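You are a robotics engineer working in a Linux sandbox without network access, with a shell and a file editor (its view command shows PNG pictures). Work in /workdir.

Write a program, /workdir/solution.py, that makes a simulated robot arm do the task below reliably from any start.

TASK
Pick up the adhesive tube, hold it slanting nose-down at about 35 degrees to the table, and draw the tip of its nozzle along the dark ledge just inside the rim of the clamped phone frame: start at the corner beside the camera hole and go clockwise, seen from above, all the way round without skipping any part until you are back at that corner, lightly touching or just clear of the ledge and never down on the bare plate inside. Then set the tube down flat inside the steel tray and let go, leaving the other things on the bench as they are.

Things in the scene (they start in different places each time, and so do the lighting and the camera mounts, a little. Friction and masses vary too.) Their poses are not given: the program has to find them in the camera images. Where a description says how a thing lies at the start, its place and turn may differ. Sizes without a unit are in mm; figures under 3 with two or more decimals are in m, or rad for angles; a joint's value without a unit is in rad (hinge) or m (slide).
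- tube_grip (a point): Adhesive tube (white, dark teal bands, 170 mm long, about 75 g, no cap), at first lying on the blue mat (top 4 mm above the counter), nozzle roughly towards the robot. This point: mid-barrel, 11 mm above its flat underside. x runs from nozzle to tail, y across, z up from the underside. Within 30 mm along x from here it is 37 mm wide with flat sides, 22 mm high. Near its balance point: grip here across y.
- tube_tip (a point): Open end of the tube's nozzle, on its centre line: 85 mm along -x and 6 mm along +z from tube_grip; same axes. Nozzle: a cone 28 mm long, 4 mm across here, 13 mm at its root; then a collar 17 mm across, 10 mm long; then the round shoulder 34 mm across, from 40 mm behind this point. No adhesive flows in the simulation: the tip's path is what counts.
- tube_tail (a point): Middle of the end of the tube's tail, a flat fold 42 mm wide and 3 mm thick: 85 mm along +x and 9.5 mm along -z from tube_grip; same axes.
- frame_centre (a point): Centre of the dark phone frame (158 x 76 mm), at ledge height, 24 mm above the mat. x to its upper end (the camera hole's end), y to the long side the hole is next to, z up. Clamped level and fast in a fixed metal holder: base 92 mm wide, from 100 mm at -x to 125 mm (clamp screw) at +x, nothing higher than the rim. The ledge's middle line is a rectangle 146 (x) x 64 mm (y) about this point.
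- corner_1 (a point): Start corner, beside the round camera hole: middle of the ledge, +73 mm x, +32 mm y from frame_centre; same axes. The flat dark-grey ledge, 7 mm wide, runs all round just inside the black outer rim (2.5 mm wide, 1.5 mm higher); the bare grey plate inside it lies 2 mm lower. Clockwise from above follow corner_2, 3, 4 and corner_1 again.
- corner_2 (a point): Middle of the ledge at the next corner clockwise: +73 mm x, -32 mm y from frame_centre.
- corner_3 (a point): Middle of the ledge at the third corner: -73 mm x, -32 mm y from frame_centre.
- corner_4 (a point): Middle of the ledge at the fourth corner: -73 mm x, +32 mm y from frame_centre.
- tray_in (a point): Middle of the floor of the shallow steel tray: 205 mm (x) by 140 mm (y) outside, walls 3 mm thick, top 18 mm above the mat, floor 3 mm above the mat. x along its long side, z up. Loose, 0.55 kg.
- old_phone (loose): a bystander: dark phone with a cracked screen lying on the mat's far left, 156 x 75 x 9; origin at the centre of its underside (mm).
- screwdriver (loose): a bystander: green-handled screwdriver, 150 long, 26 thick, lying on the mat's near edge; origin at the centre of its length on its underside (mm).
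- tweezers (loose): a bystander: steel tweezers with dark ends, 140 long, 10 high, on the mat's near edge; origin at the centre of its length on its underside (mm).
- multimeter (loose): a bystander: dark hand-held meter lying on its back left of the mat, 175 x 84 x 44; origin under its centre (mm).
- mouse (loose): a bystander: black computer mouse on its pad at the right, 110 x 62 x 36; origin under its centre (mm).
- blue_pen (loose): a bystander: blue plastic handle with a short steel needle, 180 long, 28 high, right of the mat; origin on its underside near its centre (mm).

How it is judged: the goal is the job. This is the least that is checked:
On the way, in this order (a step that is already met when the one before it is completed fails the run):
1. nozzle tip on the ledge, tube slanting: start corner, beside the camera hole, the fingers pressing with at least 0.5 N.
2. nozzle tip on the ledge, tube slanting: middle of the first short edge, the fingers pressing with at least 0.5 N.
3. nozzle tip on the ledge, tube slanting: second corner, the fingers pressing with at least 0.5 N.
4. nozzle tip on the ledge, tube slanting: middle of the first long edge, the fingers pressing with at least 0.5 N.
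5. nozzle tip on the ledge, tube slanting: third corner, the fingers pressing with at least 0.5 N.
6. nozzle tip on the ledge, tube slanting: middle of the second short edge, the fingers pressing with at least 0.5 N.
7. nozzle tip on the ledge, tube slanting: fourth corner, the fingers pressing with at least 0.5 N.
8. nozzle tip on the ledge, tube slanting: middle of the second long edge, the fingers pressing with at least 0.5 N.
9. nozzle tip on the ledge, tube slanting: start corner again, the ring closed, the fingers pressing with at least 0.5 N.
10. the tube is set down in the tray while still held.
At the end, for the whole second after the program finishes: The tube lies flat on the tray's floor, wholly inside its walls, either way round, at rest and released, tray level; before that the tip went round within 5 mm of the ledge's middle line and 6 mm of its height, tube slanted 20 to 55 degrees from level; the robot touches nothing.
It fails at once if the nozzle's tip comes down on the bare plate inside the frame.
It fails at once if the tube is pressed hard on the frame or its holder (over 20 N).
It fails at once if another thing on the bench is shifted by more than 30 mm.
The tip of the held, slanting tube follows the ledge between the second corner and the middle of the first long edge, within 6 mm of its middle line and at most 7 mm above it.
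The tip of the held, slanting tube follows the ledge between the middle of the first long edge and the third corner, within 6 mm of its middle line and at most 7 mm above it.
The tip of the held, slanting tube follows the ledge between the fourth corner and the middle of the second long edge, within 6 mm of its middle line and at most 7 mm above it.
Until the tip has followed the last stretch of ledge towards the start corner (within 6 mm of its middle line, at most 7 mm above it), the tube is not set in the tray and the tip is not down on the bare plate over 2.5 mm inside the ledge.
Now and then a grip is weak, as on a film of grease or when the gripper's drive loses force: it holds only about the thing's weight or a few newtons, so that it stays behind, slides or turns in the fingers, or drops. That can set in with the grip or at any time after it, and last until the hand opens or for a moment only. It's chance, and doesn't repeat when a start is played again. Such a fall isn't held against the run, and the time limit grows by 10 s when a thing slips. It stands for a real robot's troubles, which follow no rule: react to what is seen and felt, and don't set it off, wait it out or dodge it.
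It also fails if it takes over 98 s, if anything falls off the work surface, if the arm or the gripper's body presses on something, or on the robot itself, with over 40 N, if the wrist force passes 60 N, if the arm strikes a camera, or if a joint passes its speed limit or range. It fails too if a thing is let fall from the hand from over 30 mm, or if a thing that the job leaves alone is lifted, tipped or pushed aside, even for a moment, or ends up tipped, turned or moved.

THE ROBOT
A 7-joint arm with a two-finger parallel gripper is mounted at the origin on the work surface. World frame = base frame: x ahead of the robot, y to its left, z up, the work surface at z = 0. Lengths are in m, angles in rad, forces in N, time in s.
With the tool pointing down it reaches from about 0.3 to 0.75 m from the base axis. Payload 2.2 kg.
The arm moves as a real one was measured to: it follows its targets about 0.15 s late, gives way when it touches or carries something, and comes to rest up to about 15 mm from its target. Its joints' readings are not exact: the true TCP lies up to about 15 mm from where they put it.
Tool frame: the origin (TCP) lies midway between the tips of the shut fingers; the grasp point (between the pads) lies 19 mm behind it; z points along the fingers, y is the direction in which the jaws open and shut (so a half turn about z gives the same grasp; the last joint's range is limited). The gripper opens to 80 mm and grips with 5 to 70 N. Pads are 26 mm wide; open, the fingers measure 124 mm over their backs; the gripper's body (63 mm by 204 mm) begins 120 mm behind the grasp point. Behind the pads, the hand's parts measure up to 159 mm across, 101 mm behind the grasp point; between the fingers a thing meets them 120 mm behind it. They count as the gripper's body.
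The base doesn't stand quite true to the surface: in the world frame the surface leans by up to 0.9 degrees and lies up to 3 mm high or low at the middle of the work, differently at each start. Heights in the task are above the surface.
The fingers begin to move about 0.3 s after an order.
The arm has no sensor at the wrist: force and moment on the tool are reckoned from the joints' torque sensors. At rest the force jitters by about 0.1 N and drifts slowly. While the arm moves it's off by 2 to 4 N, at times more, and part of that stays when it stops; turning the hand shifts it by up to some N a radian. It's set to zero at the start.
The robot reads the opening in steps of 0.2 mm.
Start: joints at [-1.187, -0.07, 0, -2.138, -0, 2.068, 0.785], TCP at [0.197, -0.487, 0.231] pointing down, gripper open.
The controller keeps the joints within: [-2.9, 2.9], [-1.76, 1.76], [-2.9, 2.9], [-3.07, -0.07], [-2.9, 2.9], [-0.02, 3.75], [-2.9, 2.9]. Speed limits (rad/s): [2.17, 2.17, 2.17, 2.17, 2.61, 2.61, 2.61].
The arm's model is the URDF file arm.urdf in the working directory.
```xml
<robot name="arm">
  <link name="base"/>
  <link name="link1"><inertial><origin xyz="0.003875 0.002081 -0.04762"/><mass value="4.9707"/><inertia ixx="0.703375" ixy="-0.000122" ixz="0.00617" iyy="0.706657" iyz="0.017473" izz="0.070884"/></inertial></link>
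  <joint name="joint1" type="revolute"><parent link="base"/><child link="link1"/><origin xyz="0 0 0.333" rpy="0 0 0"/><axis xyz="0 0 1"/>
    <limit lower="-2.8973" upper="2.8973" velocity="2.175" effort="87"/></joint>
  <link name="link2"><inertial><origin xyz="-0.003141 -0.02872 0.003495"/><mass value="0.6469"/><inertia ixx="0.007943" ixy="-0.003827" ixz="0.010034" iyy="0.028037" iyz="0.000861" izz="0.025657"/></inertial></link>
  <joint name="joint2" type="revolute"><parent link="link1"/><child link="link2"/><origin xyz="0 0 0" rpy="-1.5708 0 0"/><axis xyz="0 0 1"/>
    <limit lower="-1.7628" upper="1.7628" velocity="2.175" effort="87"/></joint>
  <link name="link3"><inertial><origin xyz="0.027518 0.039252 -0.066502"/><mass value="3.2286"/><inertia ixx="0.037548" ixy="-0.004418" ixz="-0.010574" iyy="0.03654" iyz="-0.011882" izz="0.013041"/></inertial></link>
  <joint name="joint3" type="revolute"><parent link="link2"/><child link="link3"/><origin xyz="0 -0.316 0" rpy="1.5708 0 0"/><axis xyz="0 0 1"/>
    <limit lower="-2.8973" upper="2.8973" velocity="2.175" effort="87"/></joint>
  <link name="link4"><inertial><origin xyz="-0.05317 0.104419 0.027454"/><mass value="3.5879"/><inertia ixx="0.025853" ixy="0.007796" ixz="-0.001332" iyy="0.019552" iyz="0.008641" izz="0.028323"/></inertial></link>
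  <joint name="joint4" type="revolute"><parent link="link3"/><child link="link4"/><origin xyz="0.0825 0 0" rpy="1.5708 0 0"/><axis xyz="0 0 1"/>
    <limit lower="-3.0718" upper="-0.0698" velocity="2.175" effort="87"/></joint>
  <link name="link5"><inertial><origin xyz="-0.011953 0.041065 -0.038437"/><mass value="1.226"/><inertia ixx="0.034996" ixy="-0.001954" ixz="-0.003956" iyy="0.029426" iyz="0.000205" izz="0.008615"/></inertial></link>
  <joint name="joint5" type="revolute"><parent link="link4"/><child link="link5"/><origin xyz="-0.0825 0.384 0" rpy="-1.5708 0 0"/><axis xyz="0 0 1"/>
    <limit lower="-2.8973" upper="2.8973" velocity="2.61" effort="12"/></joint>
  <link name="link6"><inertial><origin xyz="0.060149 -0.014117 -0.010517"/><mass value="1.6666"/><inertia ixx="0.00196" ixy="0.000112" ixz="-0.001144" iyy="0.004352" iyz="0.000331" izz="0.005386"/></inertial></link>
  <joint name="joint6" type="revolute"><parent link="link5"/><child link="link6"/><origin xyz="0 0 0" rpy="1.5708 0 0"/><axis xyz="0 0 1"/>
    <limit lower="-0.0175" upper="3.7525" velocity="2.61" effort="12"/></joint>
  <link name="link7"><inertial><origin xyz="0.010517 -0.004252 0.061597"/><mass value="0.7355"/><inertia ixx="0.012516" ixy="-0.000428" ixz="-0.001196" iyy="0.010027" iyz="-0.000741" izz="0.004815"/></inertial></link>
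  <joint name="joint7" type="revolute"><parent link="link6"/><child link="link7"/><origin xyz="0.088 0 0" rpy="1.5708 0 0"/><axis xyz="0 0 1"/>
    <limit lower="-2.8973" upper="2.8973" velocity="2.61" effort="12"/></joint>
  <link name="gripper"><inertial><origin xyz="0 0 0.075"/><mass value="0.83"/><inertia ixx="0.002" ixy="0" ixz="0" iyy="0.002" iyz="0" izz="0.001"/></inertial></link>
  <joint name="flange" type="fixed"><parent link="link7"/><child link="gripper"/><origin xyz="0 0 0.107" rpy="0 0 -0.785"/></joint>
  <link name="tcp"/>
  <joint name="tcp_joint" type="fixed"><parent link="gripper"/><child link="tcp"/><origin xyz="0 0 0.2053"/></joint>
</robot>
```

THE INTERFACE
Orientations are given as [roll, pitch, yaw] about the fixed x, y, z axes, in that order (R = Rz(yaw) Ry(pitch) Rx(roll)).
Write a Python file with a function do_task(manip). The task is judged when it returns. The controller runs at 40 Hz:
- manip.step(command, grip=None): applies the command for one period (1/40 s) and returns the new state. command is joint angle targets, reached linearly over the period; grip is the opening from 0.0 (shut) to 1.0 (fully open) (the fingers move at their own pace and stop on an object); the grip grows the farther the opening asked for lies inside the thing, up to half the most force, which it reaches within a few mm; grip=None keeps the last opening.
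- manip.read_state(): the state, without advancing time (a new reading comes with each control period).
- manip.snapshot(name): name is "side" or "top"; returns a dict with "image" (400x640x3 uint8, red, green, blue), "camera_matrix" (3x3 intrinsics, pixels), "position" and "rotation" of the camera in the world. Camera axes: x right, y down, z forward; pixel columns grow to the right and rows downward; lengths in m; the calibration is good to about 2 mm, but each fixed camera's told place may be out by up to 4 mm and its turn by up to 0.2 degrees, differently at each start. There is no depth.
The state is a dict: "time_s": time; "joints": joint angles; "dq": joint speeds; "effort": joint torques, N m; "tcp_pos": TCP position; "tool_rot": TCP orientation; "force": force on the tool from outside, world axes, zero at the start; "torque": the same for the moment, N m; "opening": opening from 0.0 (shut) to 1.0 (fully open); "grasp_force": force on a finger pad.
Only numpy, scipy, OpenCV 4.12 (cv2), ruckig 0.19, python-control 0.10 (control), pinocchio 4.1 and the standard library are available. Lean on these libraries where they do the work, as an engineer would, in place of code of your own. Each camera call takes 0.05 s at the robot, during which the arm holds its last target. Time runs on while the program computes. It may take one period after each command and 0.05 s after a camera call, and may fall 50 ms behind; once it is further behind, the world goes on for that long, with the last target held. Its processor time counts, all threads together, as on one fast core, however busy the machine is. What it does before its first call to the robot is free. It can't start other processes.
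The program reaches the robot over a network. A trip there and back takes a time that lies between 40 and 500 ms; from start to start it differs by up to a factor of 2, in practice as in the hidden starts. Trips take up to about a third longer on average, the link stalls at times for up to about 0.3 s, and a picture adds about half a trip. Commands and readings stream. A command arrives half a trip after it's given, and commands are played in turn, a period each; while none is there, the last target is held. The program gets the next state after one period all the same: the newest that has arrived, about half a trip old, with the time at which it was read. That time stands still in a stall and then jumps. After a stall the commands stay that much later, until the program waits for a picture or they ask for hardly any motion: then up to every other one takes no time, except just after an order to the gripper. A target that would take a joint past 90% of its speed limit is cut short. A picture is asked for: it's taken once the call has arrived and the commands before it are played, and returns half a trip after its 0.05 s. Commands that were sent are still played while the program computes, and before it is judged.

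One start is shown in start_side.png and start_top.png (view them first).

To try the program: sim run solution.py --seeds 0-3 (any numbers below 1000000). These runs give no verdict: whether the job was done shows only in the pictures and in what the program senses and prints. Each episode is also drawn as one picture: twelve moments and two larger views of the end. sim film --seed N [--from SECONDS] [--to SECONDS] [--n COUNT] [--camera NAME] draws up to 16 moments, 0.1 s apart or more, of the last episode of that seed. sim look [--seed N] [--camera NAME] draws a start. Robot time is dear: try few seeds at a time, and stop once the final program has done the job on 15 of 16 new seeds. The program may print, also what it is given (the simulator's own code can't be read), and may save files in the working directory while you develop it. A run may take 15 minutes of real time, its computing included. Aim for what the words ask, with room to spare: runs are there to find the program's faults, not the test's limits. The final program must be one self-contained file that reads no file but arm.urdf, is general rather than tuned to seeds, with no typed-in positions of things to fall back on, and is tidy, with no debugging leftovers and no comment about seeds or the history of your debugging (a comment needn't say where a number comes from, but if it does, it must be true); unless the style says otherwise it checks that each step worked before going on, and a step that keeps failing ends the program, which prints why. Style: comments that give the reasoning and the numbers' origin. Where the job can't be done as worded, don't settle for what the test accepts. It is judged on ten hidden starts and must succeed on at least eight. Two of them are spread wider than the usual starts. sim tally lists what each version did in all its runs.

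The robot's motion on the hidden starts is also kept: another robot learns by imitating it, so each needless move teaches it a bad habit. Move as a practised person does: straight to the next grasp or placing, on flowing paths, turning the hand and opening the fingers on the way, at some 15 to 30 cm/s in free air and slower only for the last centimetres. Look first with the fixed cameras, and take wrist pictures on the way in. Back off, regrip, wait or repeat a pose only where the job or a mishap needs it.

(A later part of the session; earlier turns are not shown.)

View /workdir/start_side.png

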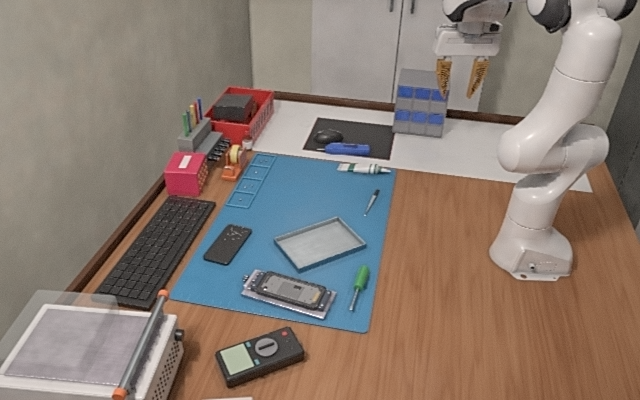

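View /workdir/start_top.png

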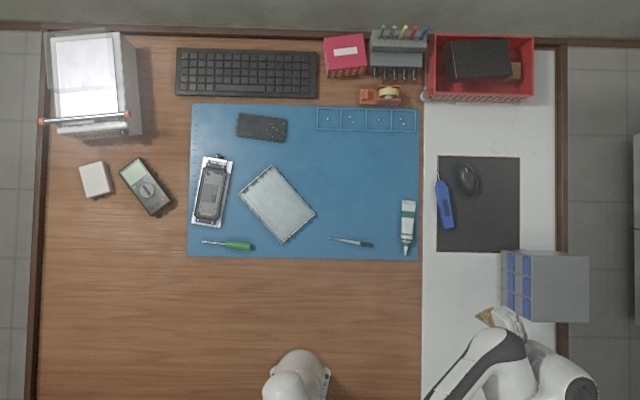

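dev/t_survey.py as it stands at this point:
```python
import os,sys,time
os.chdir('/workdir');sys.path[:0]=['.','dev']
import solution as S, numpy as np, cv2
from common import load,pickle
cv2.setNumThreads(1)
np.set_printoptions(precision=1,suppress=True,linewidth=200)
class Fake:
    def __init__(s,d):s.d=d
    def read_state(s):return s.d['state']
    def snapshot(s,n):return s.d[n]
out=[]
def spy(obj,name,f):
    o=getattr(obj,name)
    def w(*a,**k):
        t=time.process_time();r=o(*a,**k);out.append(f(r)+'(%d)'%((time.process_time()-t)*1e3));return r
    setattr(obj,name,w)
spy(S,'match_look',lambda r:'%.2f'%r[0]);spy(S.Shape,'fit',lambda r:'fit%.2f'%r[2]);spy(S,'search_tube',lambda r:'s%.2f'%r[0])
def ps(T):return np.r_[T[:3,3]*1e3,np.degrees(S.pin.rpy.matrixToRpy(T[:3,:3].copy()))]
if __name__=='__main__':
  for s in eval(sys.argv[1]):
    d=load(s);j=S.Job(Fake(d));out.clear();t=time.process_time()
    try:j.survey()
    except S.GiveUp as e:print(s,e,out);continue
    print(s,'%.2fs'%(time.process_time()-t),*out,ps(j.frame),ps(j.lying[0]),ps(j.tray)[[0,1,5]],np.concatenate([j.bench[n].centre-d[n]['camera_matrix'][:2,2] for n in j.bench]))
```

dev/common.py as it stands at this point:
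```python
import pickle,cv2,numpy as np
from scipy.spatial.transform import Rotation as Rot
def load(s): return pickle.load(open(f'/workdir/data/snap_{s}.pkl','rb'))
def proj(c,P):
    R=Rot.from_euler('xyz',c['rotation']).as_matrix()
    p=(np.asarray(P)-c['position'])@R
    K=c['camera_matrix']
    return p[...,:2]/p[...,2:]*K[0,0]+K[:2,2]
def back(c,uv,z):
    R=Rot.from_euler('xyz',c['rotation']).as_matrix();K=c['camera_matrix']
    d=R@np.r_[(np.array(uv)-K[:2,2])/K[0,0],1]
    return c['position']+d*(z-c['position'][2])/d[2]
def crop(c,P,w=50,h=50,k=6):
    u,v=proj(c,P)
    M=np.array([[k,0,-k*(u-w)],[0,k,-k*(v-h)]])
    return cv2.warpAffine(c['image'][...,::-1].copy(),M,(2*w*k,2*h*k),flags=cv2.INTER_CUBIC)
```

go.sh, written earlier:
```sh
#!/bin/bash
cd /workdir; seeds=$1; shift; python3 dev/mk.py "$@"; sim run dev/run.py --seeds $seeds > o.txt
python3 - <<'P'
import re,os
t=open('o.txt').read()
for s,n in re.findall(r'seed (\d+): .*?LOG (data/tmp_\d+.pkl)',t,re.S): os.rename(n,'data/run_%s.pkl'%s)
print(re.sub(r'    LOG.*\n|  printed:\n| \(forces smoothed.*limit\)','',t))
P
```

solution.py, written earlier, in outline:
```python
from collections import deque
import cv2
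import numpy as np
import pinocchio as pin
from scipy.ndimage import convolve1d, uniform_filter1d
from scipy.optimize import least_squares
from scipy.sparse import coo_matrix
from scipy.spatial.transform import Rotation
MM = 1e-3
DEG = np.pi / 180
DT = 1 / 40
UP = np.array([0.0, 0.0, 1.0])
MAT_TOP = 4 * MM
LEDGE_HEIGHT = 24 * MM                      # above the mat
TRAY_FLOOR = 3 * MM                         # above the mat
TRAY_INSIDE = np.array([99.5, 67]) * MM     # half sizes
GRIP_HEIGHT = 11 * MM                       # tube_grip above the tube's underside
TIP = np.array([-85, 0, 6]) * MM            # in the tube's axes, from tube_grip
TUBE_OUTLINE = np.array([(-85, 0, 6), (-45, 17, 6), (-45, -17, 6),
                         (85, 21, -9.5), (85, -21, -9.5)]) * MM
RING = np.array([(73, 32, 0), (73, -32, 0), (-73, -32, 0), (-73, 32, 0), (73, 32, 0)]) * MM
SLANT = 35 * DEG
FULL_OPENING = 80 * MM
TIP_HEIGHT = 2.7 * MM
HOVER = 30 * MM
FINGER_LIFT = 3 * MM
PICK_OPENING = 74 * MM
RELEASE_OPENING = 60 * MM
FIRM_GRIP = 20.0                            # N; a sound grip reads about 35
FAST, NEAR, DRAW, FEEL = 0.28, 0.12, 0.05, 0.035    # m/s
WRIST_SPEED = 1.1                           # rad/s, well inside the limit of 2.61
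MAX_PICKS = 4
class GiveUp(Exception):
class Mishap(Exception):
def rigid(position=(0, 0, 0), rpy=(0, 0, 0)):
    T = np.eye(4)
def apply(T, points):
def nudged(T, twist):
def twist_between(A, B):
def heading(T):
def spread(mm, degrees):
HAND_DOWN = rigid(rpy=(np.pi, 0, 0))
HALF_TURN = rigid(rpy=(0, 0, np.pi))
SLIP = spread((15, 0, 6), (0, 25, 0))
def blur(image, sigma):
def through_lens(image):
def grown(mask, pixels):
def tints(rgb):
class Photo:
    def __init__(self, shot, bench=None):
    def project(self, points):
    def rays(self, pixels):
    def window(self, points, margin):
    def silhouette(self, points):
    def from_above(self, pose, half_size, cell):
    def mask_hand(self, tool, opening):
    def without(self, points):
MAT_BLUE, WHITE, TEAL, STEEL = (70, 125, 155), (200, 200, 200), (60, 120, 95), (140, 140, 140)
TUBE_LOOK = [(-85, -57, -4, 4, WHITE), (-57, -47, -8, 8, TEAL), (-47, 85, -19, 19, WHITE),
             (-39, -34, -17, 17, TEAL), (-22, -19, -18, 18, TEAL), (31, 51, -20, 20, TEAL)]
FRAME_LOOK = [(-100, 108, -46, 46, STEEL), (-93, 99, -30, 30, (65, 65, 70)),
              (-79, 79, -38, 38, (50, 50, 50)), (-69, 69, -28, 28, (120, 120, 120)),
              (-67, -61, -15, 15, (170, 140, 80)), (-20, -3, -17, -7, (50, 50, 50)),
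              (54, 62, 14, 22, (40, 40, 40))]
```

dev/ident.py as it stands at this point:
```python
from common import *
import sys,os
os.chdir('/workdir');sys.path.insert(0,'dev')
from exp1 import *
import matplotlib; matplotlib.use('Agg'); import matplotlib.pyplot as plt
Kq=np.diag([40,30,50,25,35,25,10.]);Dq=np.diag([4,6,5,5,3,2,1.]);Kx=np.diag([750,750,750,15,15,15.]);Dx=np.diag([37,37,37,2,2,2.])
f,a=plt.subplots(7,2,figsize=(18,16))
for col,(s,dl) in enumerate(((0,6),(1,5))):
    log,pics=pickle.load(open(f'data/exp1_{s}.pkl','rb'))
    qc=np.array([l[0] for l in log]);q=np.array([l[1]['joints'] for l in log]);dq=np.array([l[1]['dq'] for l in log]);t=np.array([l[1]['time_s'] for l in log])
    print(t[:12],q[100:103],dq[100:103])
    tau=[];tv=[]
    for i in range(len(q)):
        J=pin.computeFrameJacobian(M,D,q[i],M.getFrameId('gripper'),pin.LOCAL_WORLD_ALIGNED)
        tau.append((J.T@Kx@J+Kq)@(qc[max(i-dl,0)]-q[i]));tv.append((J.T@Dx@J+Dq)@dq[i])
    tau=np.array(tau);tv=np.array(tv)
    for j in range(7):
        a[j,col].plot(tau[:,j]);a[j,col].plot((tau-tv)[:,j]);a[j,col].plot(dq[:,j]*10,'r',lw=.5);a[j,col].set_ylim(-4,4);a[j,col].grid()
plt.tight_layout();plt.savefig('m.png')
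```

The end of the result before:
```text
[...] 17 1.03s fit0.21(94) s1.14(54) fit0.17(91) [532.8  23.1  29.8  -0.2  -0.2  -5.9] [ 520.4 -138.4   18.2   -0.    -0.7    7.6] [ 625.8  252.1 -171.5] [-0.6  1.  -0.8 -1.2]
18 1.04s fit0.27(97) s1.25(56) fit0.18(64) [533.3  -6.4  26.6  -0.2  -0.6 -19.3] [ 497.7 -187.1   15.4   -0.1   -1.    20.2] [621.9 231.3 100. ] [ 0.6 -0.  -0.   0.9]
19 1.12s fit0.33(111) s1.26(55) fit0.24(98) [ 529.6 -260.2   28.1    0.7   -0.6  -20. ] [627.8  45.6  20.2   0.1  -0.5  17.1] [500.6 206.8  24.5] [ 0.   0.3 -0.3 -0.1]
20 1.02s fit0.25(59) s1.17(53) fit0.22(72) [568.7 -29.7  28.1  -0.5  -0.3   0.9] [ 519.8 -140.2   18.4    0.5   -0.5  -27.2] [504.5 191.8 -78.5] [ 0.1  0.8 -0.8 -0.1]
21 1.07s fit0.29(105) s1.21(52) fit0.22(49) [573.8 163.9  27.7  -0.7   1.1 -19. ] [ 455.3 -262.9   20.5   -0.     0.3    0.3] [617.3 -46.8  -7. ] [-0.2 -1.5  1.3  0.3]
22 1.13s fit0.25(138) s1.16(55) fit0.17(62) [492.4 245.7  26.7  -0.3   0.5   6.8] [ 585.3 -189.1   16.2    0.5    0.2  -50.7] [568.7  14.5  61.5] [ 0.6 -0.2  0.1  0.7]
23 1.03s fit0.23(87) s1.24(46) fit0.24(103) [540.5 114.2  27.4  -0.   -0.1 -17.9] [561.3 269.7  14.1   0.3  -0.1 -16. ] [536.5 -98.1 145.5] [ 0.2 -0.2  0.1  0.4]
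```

```bash
cd /workdir; cat > dev/probe.py <<'E'

TIP_HEIGHT=6*MM
def _edge(self,start,end):
    w=self.arm.joints[WRIST]
    self.move([(start+(end-start)*.1,w,DRAW),(end,w,DRAW)],apply(self.hand.seat,TIP))
    print('slip',self.sight_held_tube(),(self.tip_on_frame()/MM).round(1))
    tip=apply(self.hand.seat,TIP)
    _LOG.append(('probe',len(_LOG),self.hand.offsets.copy(),self.hand.shift.copy(),self.hand.seat.copy()))
    self.move([(end,w,.02),(end-8*MM*UP,w,.008)],tip,stop=lambda i:setattr(self.arm,'quiet_until',self.arm.state['time_s']+.1),rounding=.3)
    self.arm.wait(lambda:False,.25);print('   pressed',(self.tip_on_frame()/MM).round(1))
    self.move([(end,self.arm.joints[WRIST],.03)],tip,rounding=.3)
    self.arm.wait(lambda:False,.2)
Job.draw_edge=_edge
E
dev/go.sh 0-1 probe
```

```text
seed 0: ran (40.25 s, 1.23 s of it while the program computed)
  peaks: {'wrist_N': 10.13, 'joint_speed': 0.43}
    slip False [ 72.9 -32.3   7. ]
       pressed [ 75.7 -30.2   2.8]
    slip False [-73.4 -32.5   8. ]
       pressed [-71.4 -30.2   1.7]
    slip False [-74.2  33.    7.4]
       pressed [-70.8  33.3   2.9]
    slip False [72.2 31.6  7.3]
       pressed [74.1 33.2  2.9]
    the tube lies 10 mm from the tray's nearest wall
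    done
seed 1: ran (38.15 s, 1.03 s of it while the program computed)
  peaks: {'wrist_N': 10.84, 'joint_speed': 0.43}
    slip False [ 72.6 -31.2   6.7]
       pressed [ 73.3 -32.1   0.3]
    slip False [-73.6 -30.8   7.7]
       pressed [-71.4 -32.8   1.2]
    slip False [-72.9  32.9   7.3]
       pressed [-71.9  30.5   0.9]
    slip False [72.8 32.5  6.2]
       pressed [73.4 31.   1. ]
    the tube has moved in the fingers; levelling it anew
    the tube lies 8 mm from the tray's nearest wall
    done
seed 0 drawn, picture: /workdir/pics/film_30_0.png
seed 1 drawn, picture: /workdir/pics/film_30_1.png
2 run
```

```bash
cd /workdir; cat > dev/an.py <<'E'
import os,sys,pickle
os.chdir('/workdir');sys.path[:0]=['.','dev']
import solution as S, numpy as np, cv2
np.set_printoptions(precision=2,suppress=True,linewidth=200)
def load(s):return pickle.load(open(f'data/run_{s}.pkl','rb'))
def track(s):
    L,J=load(s);h=S.Hand();rows=[];inv=np.linalg.inv(J['frame'])
    for e in L:
        if e[0]=='saw':h.offsets,h.shift,h.seat=e[6:9]
        if e[0]=='step':
            st=e[1];rows.append(np.r_[st['time_s'],S.apply(inv@h.tube(st['joints']),S.TIP)*1e3,st['force'],st['grasp_force'],st['opening']*80,st['tcp_pos']*1e3,np.degrees(np.arcsin(h.tube(st['joints'])[2,0])),st['joints'],e[2]])
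    return np.array(rows)
def saws(s):
    L,J=load(s);inv=np.linalg.inv(J['frame'])
    for e in L:
        if e[0]=='saw':
            q,pose,doubt,pre,post,off,sh,seat=e[1:];tw=S.twist_between(pre,pose)
            print('innov',tw[:3]*1e3,np.degrees(tw[3:]),'sd',np.sqrt(np.diag(doubt))[:3]*1e3,np.degrees(np.sqrt(np.diag(doubt))[3:]),'tip meas',S.apply(inv@pose,S.TIP)*1e3,'post',S.apply(inv@post,S.TIP)*1e3)
    print('off',off*1e3,'sh',sh*1e3,'seat',seat[:3,3]*1e3, 'drag',[e[2] for e in L if e[0]=='path'][-4])
if __name__=='__main__':
    import matplotlib; matplotlib.use('Agg'); import matplotlib.pyplot as plt
    ss=eval(sys.argv[1]);f,a=plt.subplots(5,len(ss),figsize=(18,15),squeeze=False)
    for k,s in enumerate(ss):
        saws(s);R=track(s);t=R[:,0];m=(R[:,3]<12)&(np.abs(R[:,1])<90)&(np.abs(R[:,2])<50)
        a[0,k].plot(R[m,1],R[m,2],'.-');a[0,k].plot(S.RING[:,0]*1e3,S.RING[:,1]*1e3,'k');a[0,k].set_aspect(1)
        a[1,k].plot(t,R[:,3],'.-');a[1,k].set_ylim(-2,12);a[2,k].plot(t,R[:,4:8]*[1,1,1,.3]);a[3,k].plot(t,R[:,11]);a[3,k].set_ylim(0,150)
        tt,i=np.unique(t,return_index=True);a[4,k].plot(tt[1:],np.linalg.norm(np.diff(R[i,9:12],axis=0),axis=1)/np.diff(tt))
        for x in a[:,k]:x.grid()
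    plt.tight_layout();plt.savefig('m.png')
E
python3 dev/an.py [0,1]
```

View /workdir/m.png

View /workdir/pics/film_30_1.png

```text
innov [ 0.    2.57 -0.02] [1.08 0.   0.16] sd [  2. 100.   1.] [50.  1. 50.] tip meas [  72.87 -146.21   -6.89] post [  72.31 -148.33   -6.91]
innov [4.95 0.21 0.67] [ 3.14  0.89 -2.44] sd [0.31 0.32 0.32] [1.28 0.22 0.24] tip meas [73.69 37.29 40.33] post [73.66 37.42 40.13]
innov [0.02 0.42 0.1 ] [ 2.21  0.58 -0.23] sd [0.31 0.32 0.32] [1.26 0.22 0.23] tip meas [ 72.68 -32.32   7.27] post [ 72.85 -32.29   7.02]
innov [ 1.09 -0.39  0.3 ] [ 1.91  1.12 -0.31] sd [0.31 0.31 0.32] [1.22 0.22 0.23] tip meas [-73.57 -32.54   8.49] post [-73.36 -32.47   8.  ]
innov [0.72 1.56 0.88] [ 2.36  0.92 -1.33] sd [0.31 0.33 0.32] [1.25 0.22 0.24] tip meas [-75.75  33.85   8.36] post [-74.24  33.03   7.38]
innov [-0.68 -0.1  -0.04] [ 1.63  1.41 -1.29] sd [0.31 0.33 0.32] [1.23 0.23 0.24] tip meas [70.78 32.35  8.2 ] post [72.19 31.58  7.29]
innov [1.29 9.72 1.57] [ 0.75 -0.01  0.43] sd [0.51 3.29 2.12] [1.47 0.65 0.95] tip meas [  46.72 -422.22   40.51] post [  47.76 -424.05   38.96]
off [ -2.33   5.62   5.48  -6.54  13.61 -15.01  30.74] sh [-0.08  5.36  1.79] seat [13.42  0.3  -7.62] drag [-0.04 -0.06  0.    0.15  0.    0.03 -0.01  1.2   1.63  0.75  0.87  0.85  0.89  0.35  1.88  0.23  0.  ]
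innov [-0.  -1.1  0. ] [0.24 0.   0.01] sd [  2.   100.     1.01] [50.    1.01 50.  ] tip meas [-86.03 166.59  -4.91] post [-85.93 167.73  -4.92]
innov [-3.86  3.13  1.19] [ 0.19  0.48 -4.57] sd [0.31 0.36 0.38] [1.38 0.3  0.28] tip meas [76.55 42.25 34.44] post [76.46 42.15 34.25]
innov [-0.49  0.19  0.3 ] [-0.06  1.3  -0.42] sd [0.31 0.38 0.4 ] [1.28 0.32 0.29] tip meas [ 72.52 -30.4    7.46] post [ 72.61 -31.21   6.72]
innov [0.08 0.49 1.22] [ 0.31  0.85 -0.16] sd [0.31 0.37 0.41] [1.3  0.35 0.3 ] tip meas [-73.59 -30.34   8.38] post [-73.56 -30.79   7.67]
innov [0.45 0.74 0.43] [-0.43  0.93 -0.14] sd [0.31 0.36 0.4 ] [1.26 0.32 0.28] tip meas [-72.87  33.3    8.06] post [-72.94  32.85   7.34]
innov [-0.51  0.22 -0.04] [ 0.93  0.91 -0.36] sd [0.32 0.36 0.38] [1.24 0.3  0.27] tip meas [72.84 33.1   6.75] post [72.84 32.48  6.2 ]
innov [11.71  7.78 -7.65] [ 0.19 -6.63  1.31] sd [5.19 0.91 3.29] [1.18 0.32 0.28] tip meas [125.11 262.69  23.91] post [123.8  262.36  23.37]
off [-0.43  3.66  9.34 -2.37 32.29 -8.06 46.47] sh [-2.81  2.77  1.15] seat [ 3.05 -0.12 -1.98] drag [-0.37 -0.01  0.    0.01  0.   -0.04 -0.04  1.05  1.63  0.75  0.76  0.85  0.82  0.39  2.36  0.2   0.  ]
```

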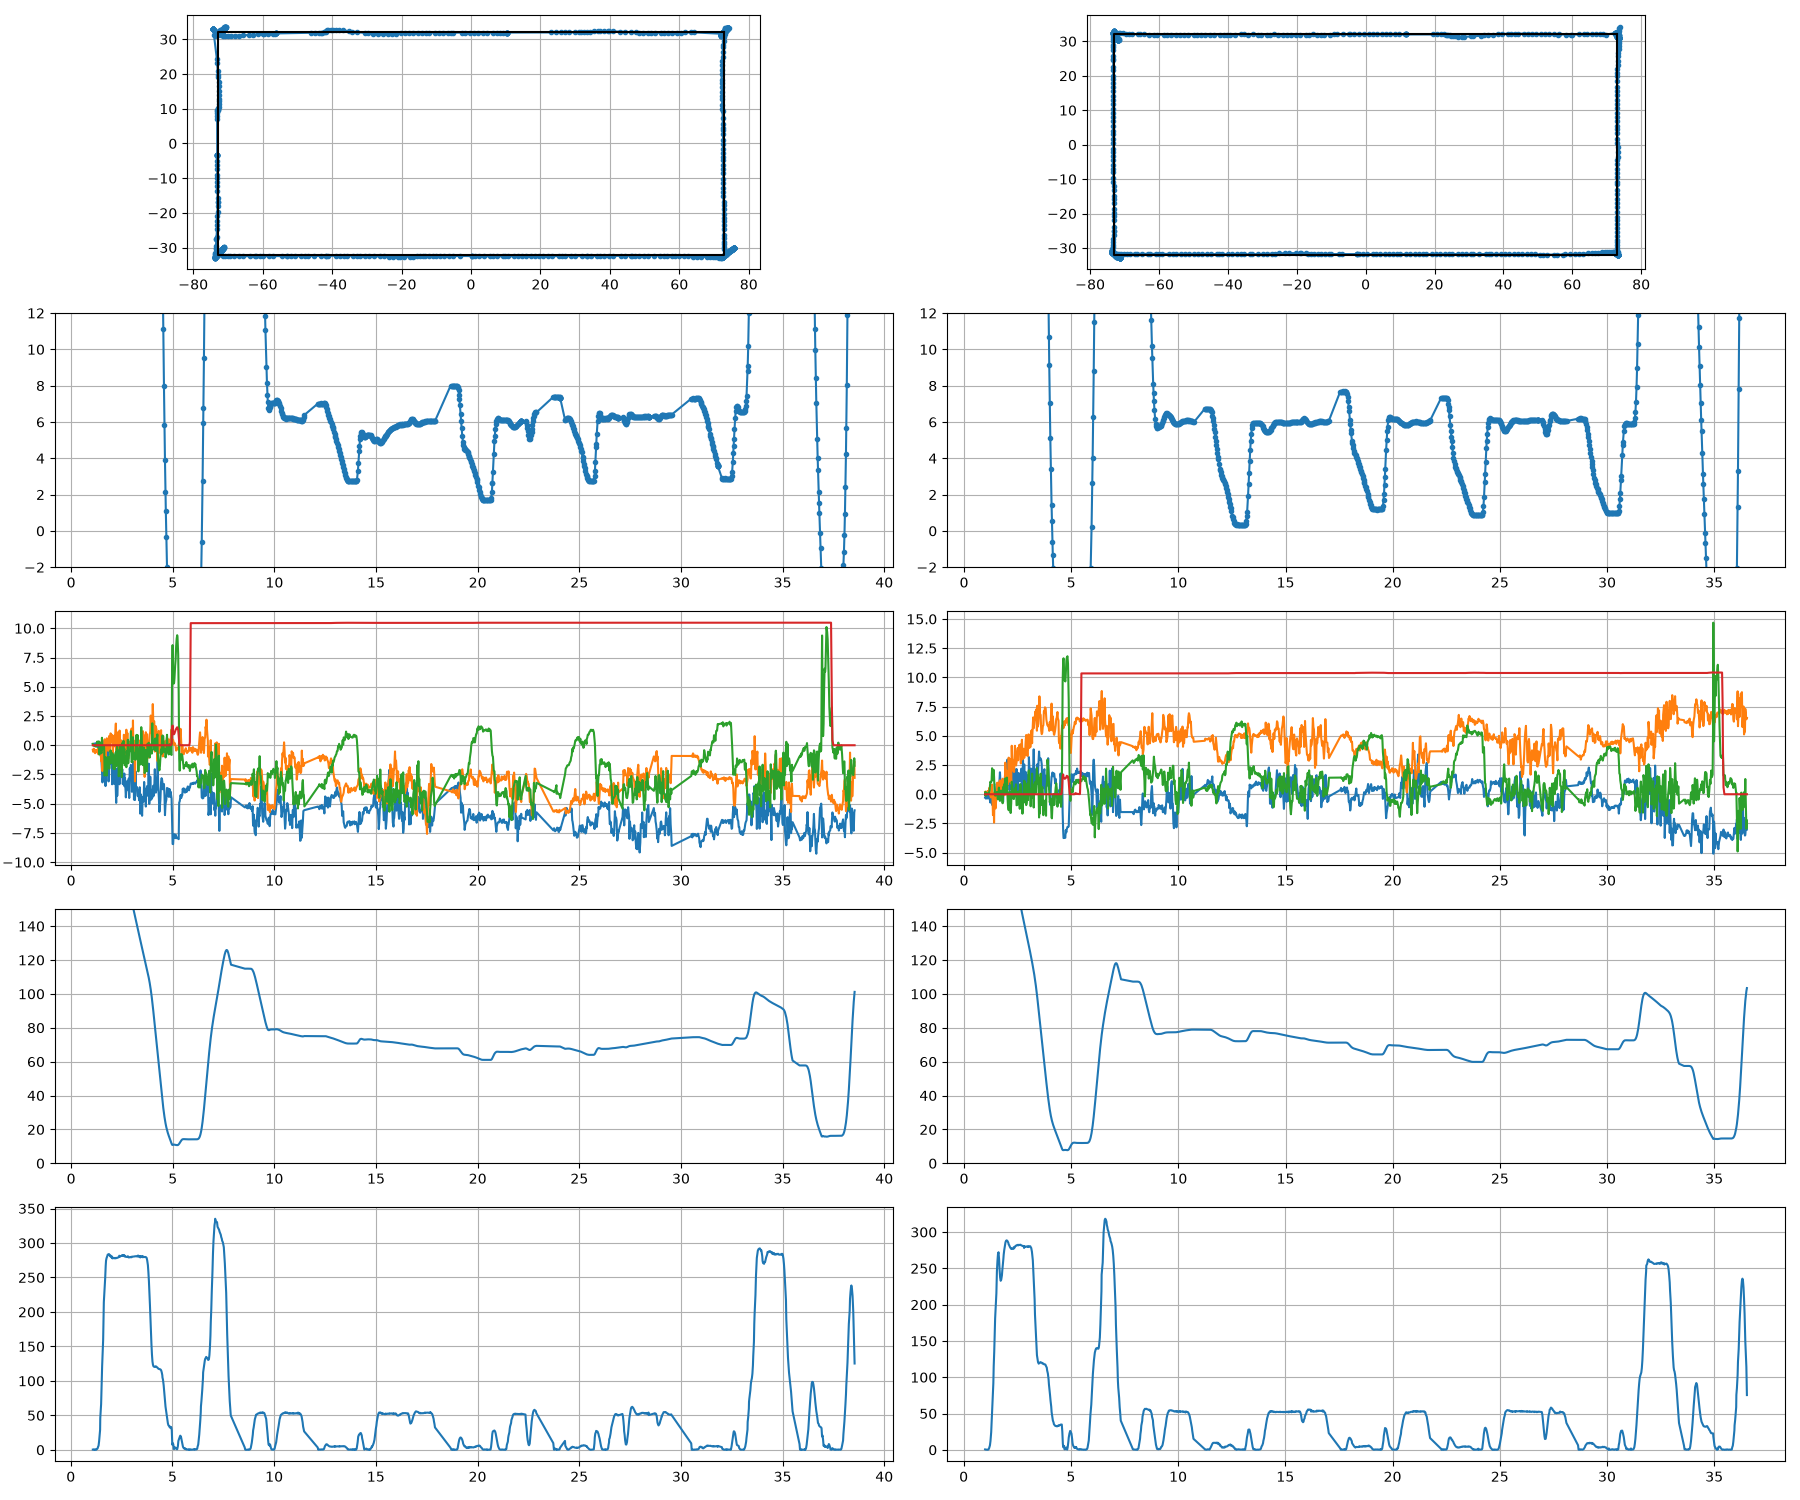

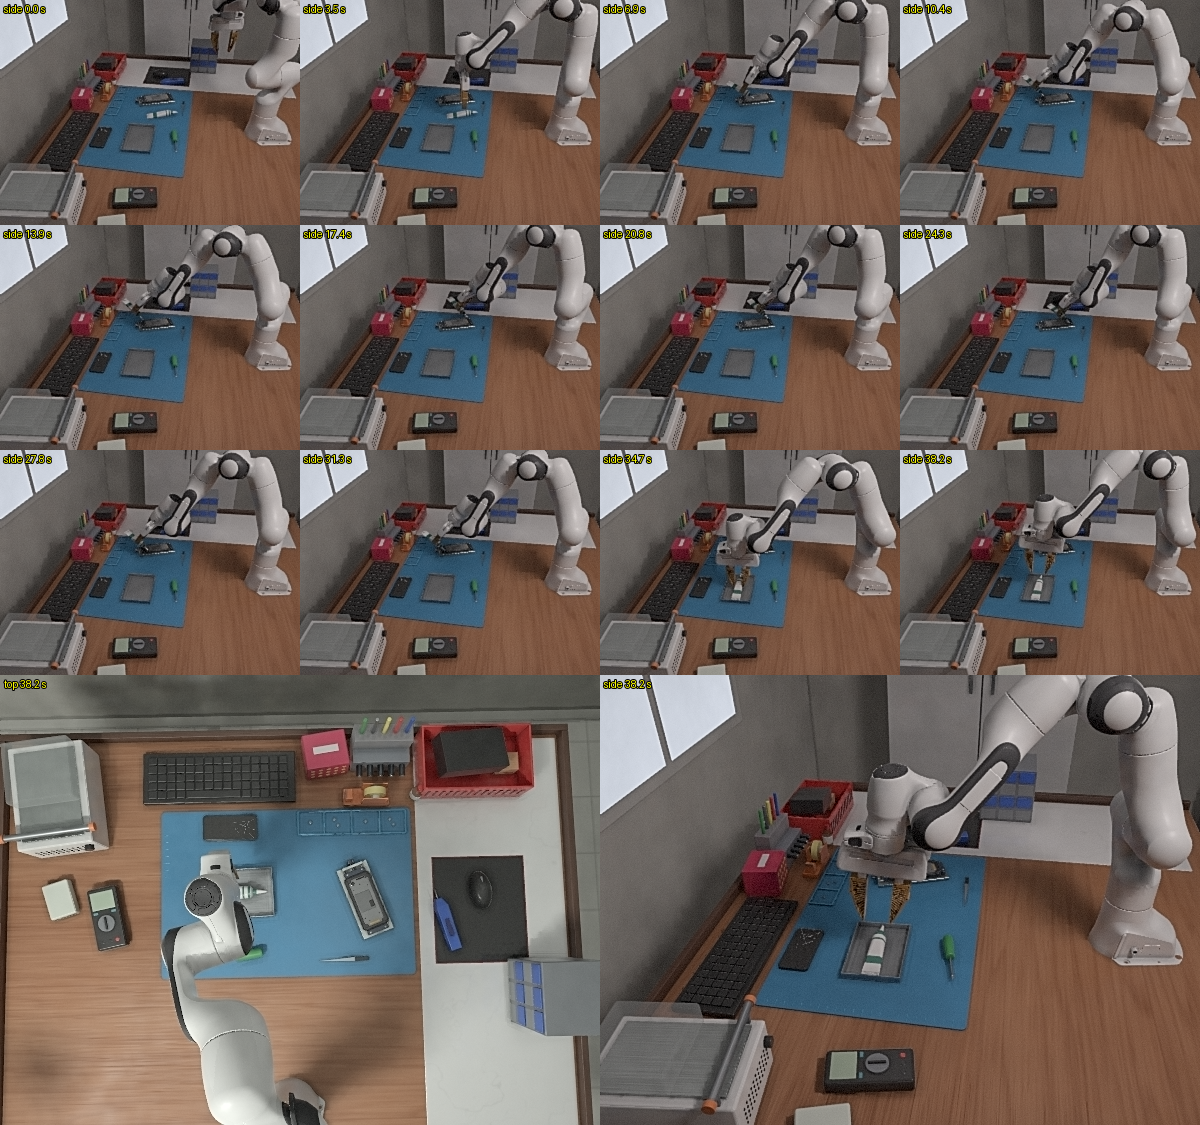

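```bash
cd /workdir; cat > dev/an_probe.py <<'E'
from an import *
import matplotlib; matplotlib.use('Agg'); import matplotlib.pyplot as plt
ss=eval(sys.argv[1]);f,a=plt.subplots(len(ss),4,figsize=(18,3.2*len(ss)),squeeze=False)
for k,s in enumerate(ss):
    L,J=load(s);inv=np.linalg.inv(J['frame']);h=S.Hand();n=0
    for i,e in enumerate(L):
        if e[0]=='probe':
            h.offsets,h.shift,h.seat=e[2:];R=[];np_=0
            for x in L[i+1:]:
                np_+=x[0]=='path'
                if np_==2:break
                if x[0]=='step':R.append([S.apply(inv@h.tube(x[1]['joints']),S.TIP)[2]*1e3,x[1]['force'][2],x[1]['grasp_force']])
            R=np.array(R);a[k,n].plot(R[:,0],R[:,1],'.-');a[k,n].twinx().plot(R[:,0],R[:,2],'r.-');a[k,n].set_xlim(-1,8);a[k,n].grid();a[k,n].set_title(f'seed {s} corner {(n+1)%4+1}');n+=1
plt.tight_layout();plt.savefig('m.png')
E
python3 dev/an_probe.py [0,1]
cat > dev/bundle.py <<'E'
from an import *
from t_survey import Fake,out
from common import load as snapload
from scipy.optimize import least_squares
for s in (0,1):
    log,pics=pickle.load(open(f'data/exp1_{s}.pkl','rb'))
    j=S.Job(Fake({'state':pics[0][3],'top':pics[0][1],'side':pics[0][2]}));j.survey();obs=[]
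    for p in pics[3:]:
        q=p[3]['joints'];H=S.tool_pose(q);ph=[S.Photo(p[1],j.bench['top']),S.Photo(p[2],j.bench['side'])][p[0][0]!='c':]
        for x in ph:x.mask_hand(H,.035)
        r=S.locate_tube(ph,[H@S.rigid([.005,0,-.007])@S.HAND_DOWN],S.spread((9,9,6),(2,2,4)));print(p[0],out[-2:])
        if p[0]=='grip':
            r=S.locate_tube(ph,[j.lying[0]],S.spread((4,9,.5),(1,.3,4)));tw=S.twist_between(j.lying[0],r[0]);print('moved by grip',tw[:3]*1e3,np.degrees(tw[3:]))
        obs.append((0,q,r[0],r[1]+S.spread((.3,.3,.3),(2,.2,.2))))
    L,J=load(s);obs+=[(1,*e[1:4]) for e in L if e[0]=='saw'][1:2]
    def res(x,pr=False):
        o=[]
        for g,q,T,C in obs:
            tw=S.twist_between(S.nudged(S.rigid(x[7:10])@S.tool_pose(q+x[:7])@S.HAND_DOWN,x[10+6*g:16+6*g]),T);o.append(np.linalg.solve(np.linalg.cholesky(C),tw))
            if pr:print(tw[:3]*1e3,np.degrees(tw[3:]),np.linalg.norm(o[-1]).round(1))
        return np.r_[np.concatenate(o),x/np.r_[[.03]*6,.1,[.003]*3,[.03,.001,.02,.03,.03,.01]*2]]
    r=least_squares(res,np.zeros(22));res(r.x,True);sd=np.sqrt(np.diag(np.linalg.inv(r.jac.T@r.jac)))
    print(r.x*1e3,'\n',sd*1e3)
E
python3 dev/bundle.py
```

View /workdir/m.png

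```text
grip ['s0.63(27)', 'fit0.23(30)']
moved by grip [ 0.3  1.8 -0. ] [ 0.4  0.4 -1.8]
lift ['s0.63(28)', 'fit0.18(50)']
c0 ['s1.08(56)', 'fit0.18(91)']
c1 ['s1.10(55)', 'fit0.19(77)']
c2 ['s1.00(53)', 'fit0.18(62)']
c3 ['s1.01(55)', 'fit0.18(70)']
c4 ['s1.09(54)', 'fit0.20(90)']
[ 0.8  0.4 -0.4] [-1.4 -0.9  1.1] 4.4
[-8.4  6.1  6.1] [ 1.8 -0.1  0. ] 3.3
[ 0.  -0.1  0.1] [ 0.6  0.1 -0.1] 0.8
[-0.2  0.5  0.1] [ 0.7  0.6 -0.5] 2.8
[0.2 0.2 0.3] [-0.3  0.1 -0.3] 1.4
[0.2 0.1 0.1] [ 0.9  0.1 -0.2] 1.1
[-0.2 -0.1 -0. ] [ 0.5  0.2 -0.2] 1.2
[ 0. -0.  0.] [1.2 0.  0. ] 1.0
[ 7.2 11.1 -4.4 -2.2 27.8 -8.9 23.4 -1.8  2.9  1.9 11.1  0.3  7.6 48.7 -9.7 -4.5 11.9 -0.2  7.1 39.4  6.9  4.3] 
 [10.   3.4  9.4  3.6  3.6  1.8  8.3  1.2  1.7  1.7  1.2  0.9  1.4 13.4  3.3  7.4  1.3  0.8  1.5 17.9  4.6  7.4]
grip ['s1.09(30)', 'fit0.28(22)']
moved by grip [ 2.5 16.8 -0.2] [ 0.  -0.1 -5.2]
lift ['s1.07(30)', 'fit0.28(48)']
c0 ['s0.93(56)', 'fit0.19(64)']
c1 ['s0.92(54)', 'fit0.23(103)']
c2 ['s0.89(54)', 'fit0.20(97)']
c3 ['s0.93(53)', 'fit0.21(101)']
c4 ['s0.94(51)', 'fit0.20(71)']
[0.1 1.  0.8] [-0.8 -0.7  0.9] 2.5
[-0.3 -0.7 -0.6] [-0.6 -1.1  1.3] 1.7
[-0.1 -0.3 -0.6] [ 1.5  0.4 -0.1] 2.7
[-0.1  0.6  0.5] [-0.5  0.6 -0.5] 2.4
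[-0.1 -0.   0.2] [-0.3 -0.1 -0.1] 1.0
[ 0.3 -0.2  0.1] [-0.3 -0.4  0.2] 2.0
[ 0.1  0.2 -0. ] [-1.   0.2 -0. ] 1.2
[ 0.  0. -0.] [ 0.1 -0.   0.1] 0.3
[ -5.2  10.5  11.2  -5.1  25.3 -12.6  63.5  -1.6   3.3   3.2  12.5  -0.   13.4 -14.1 -15.1  -6.8   9.4   0.4  10.3   1.3  -5.9   6. ] 
 [ 8.7  3.3  8.8  3.4  6.1  1.8  9.7  1.1  1.5  1.7  1.2  0.8  1.1 13.7  3.9  7.5  1.6  0.8  1.2 18.8  5.9  7.5]
```

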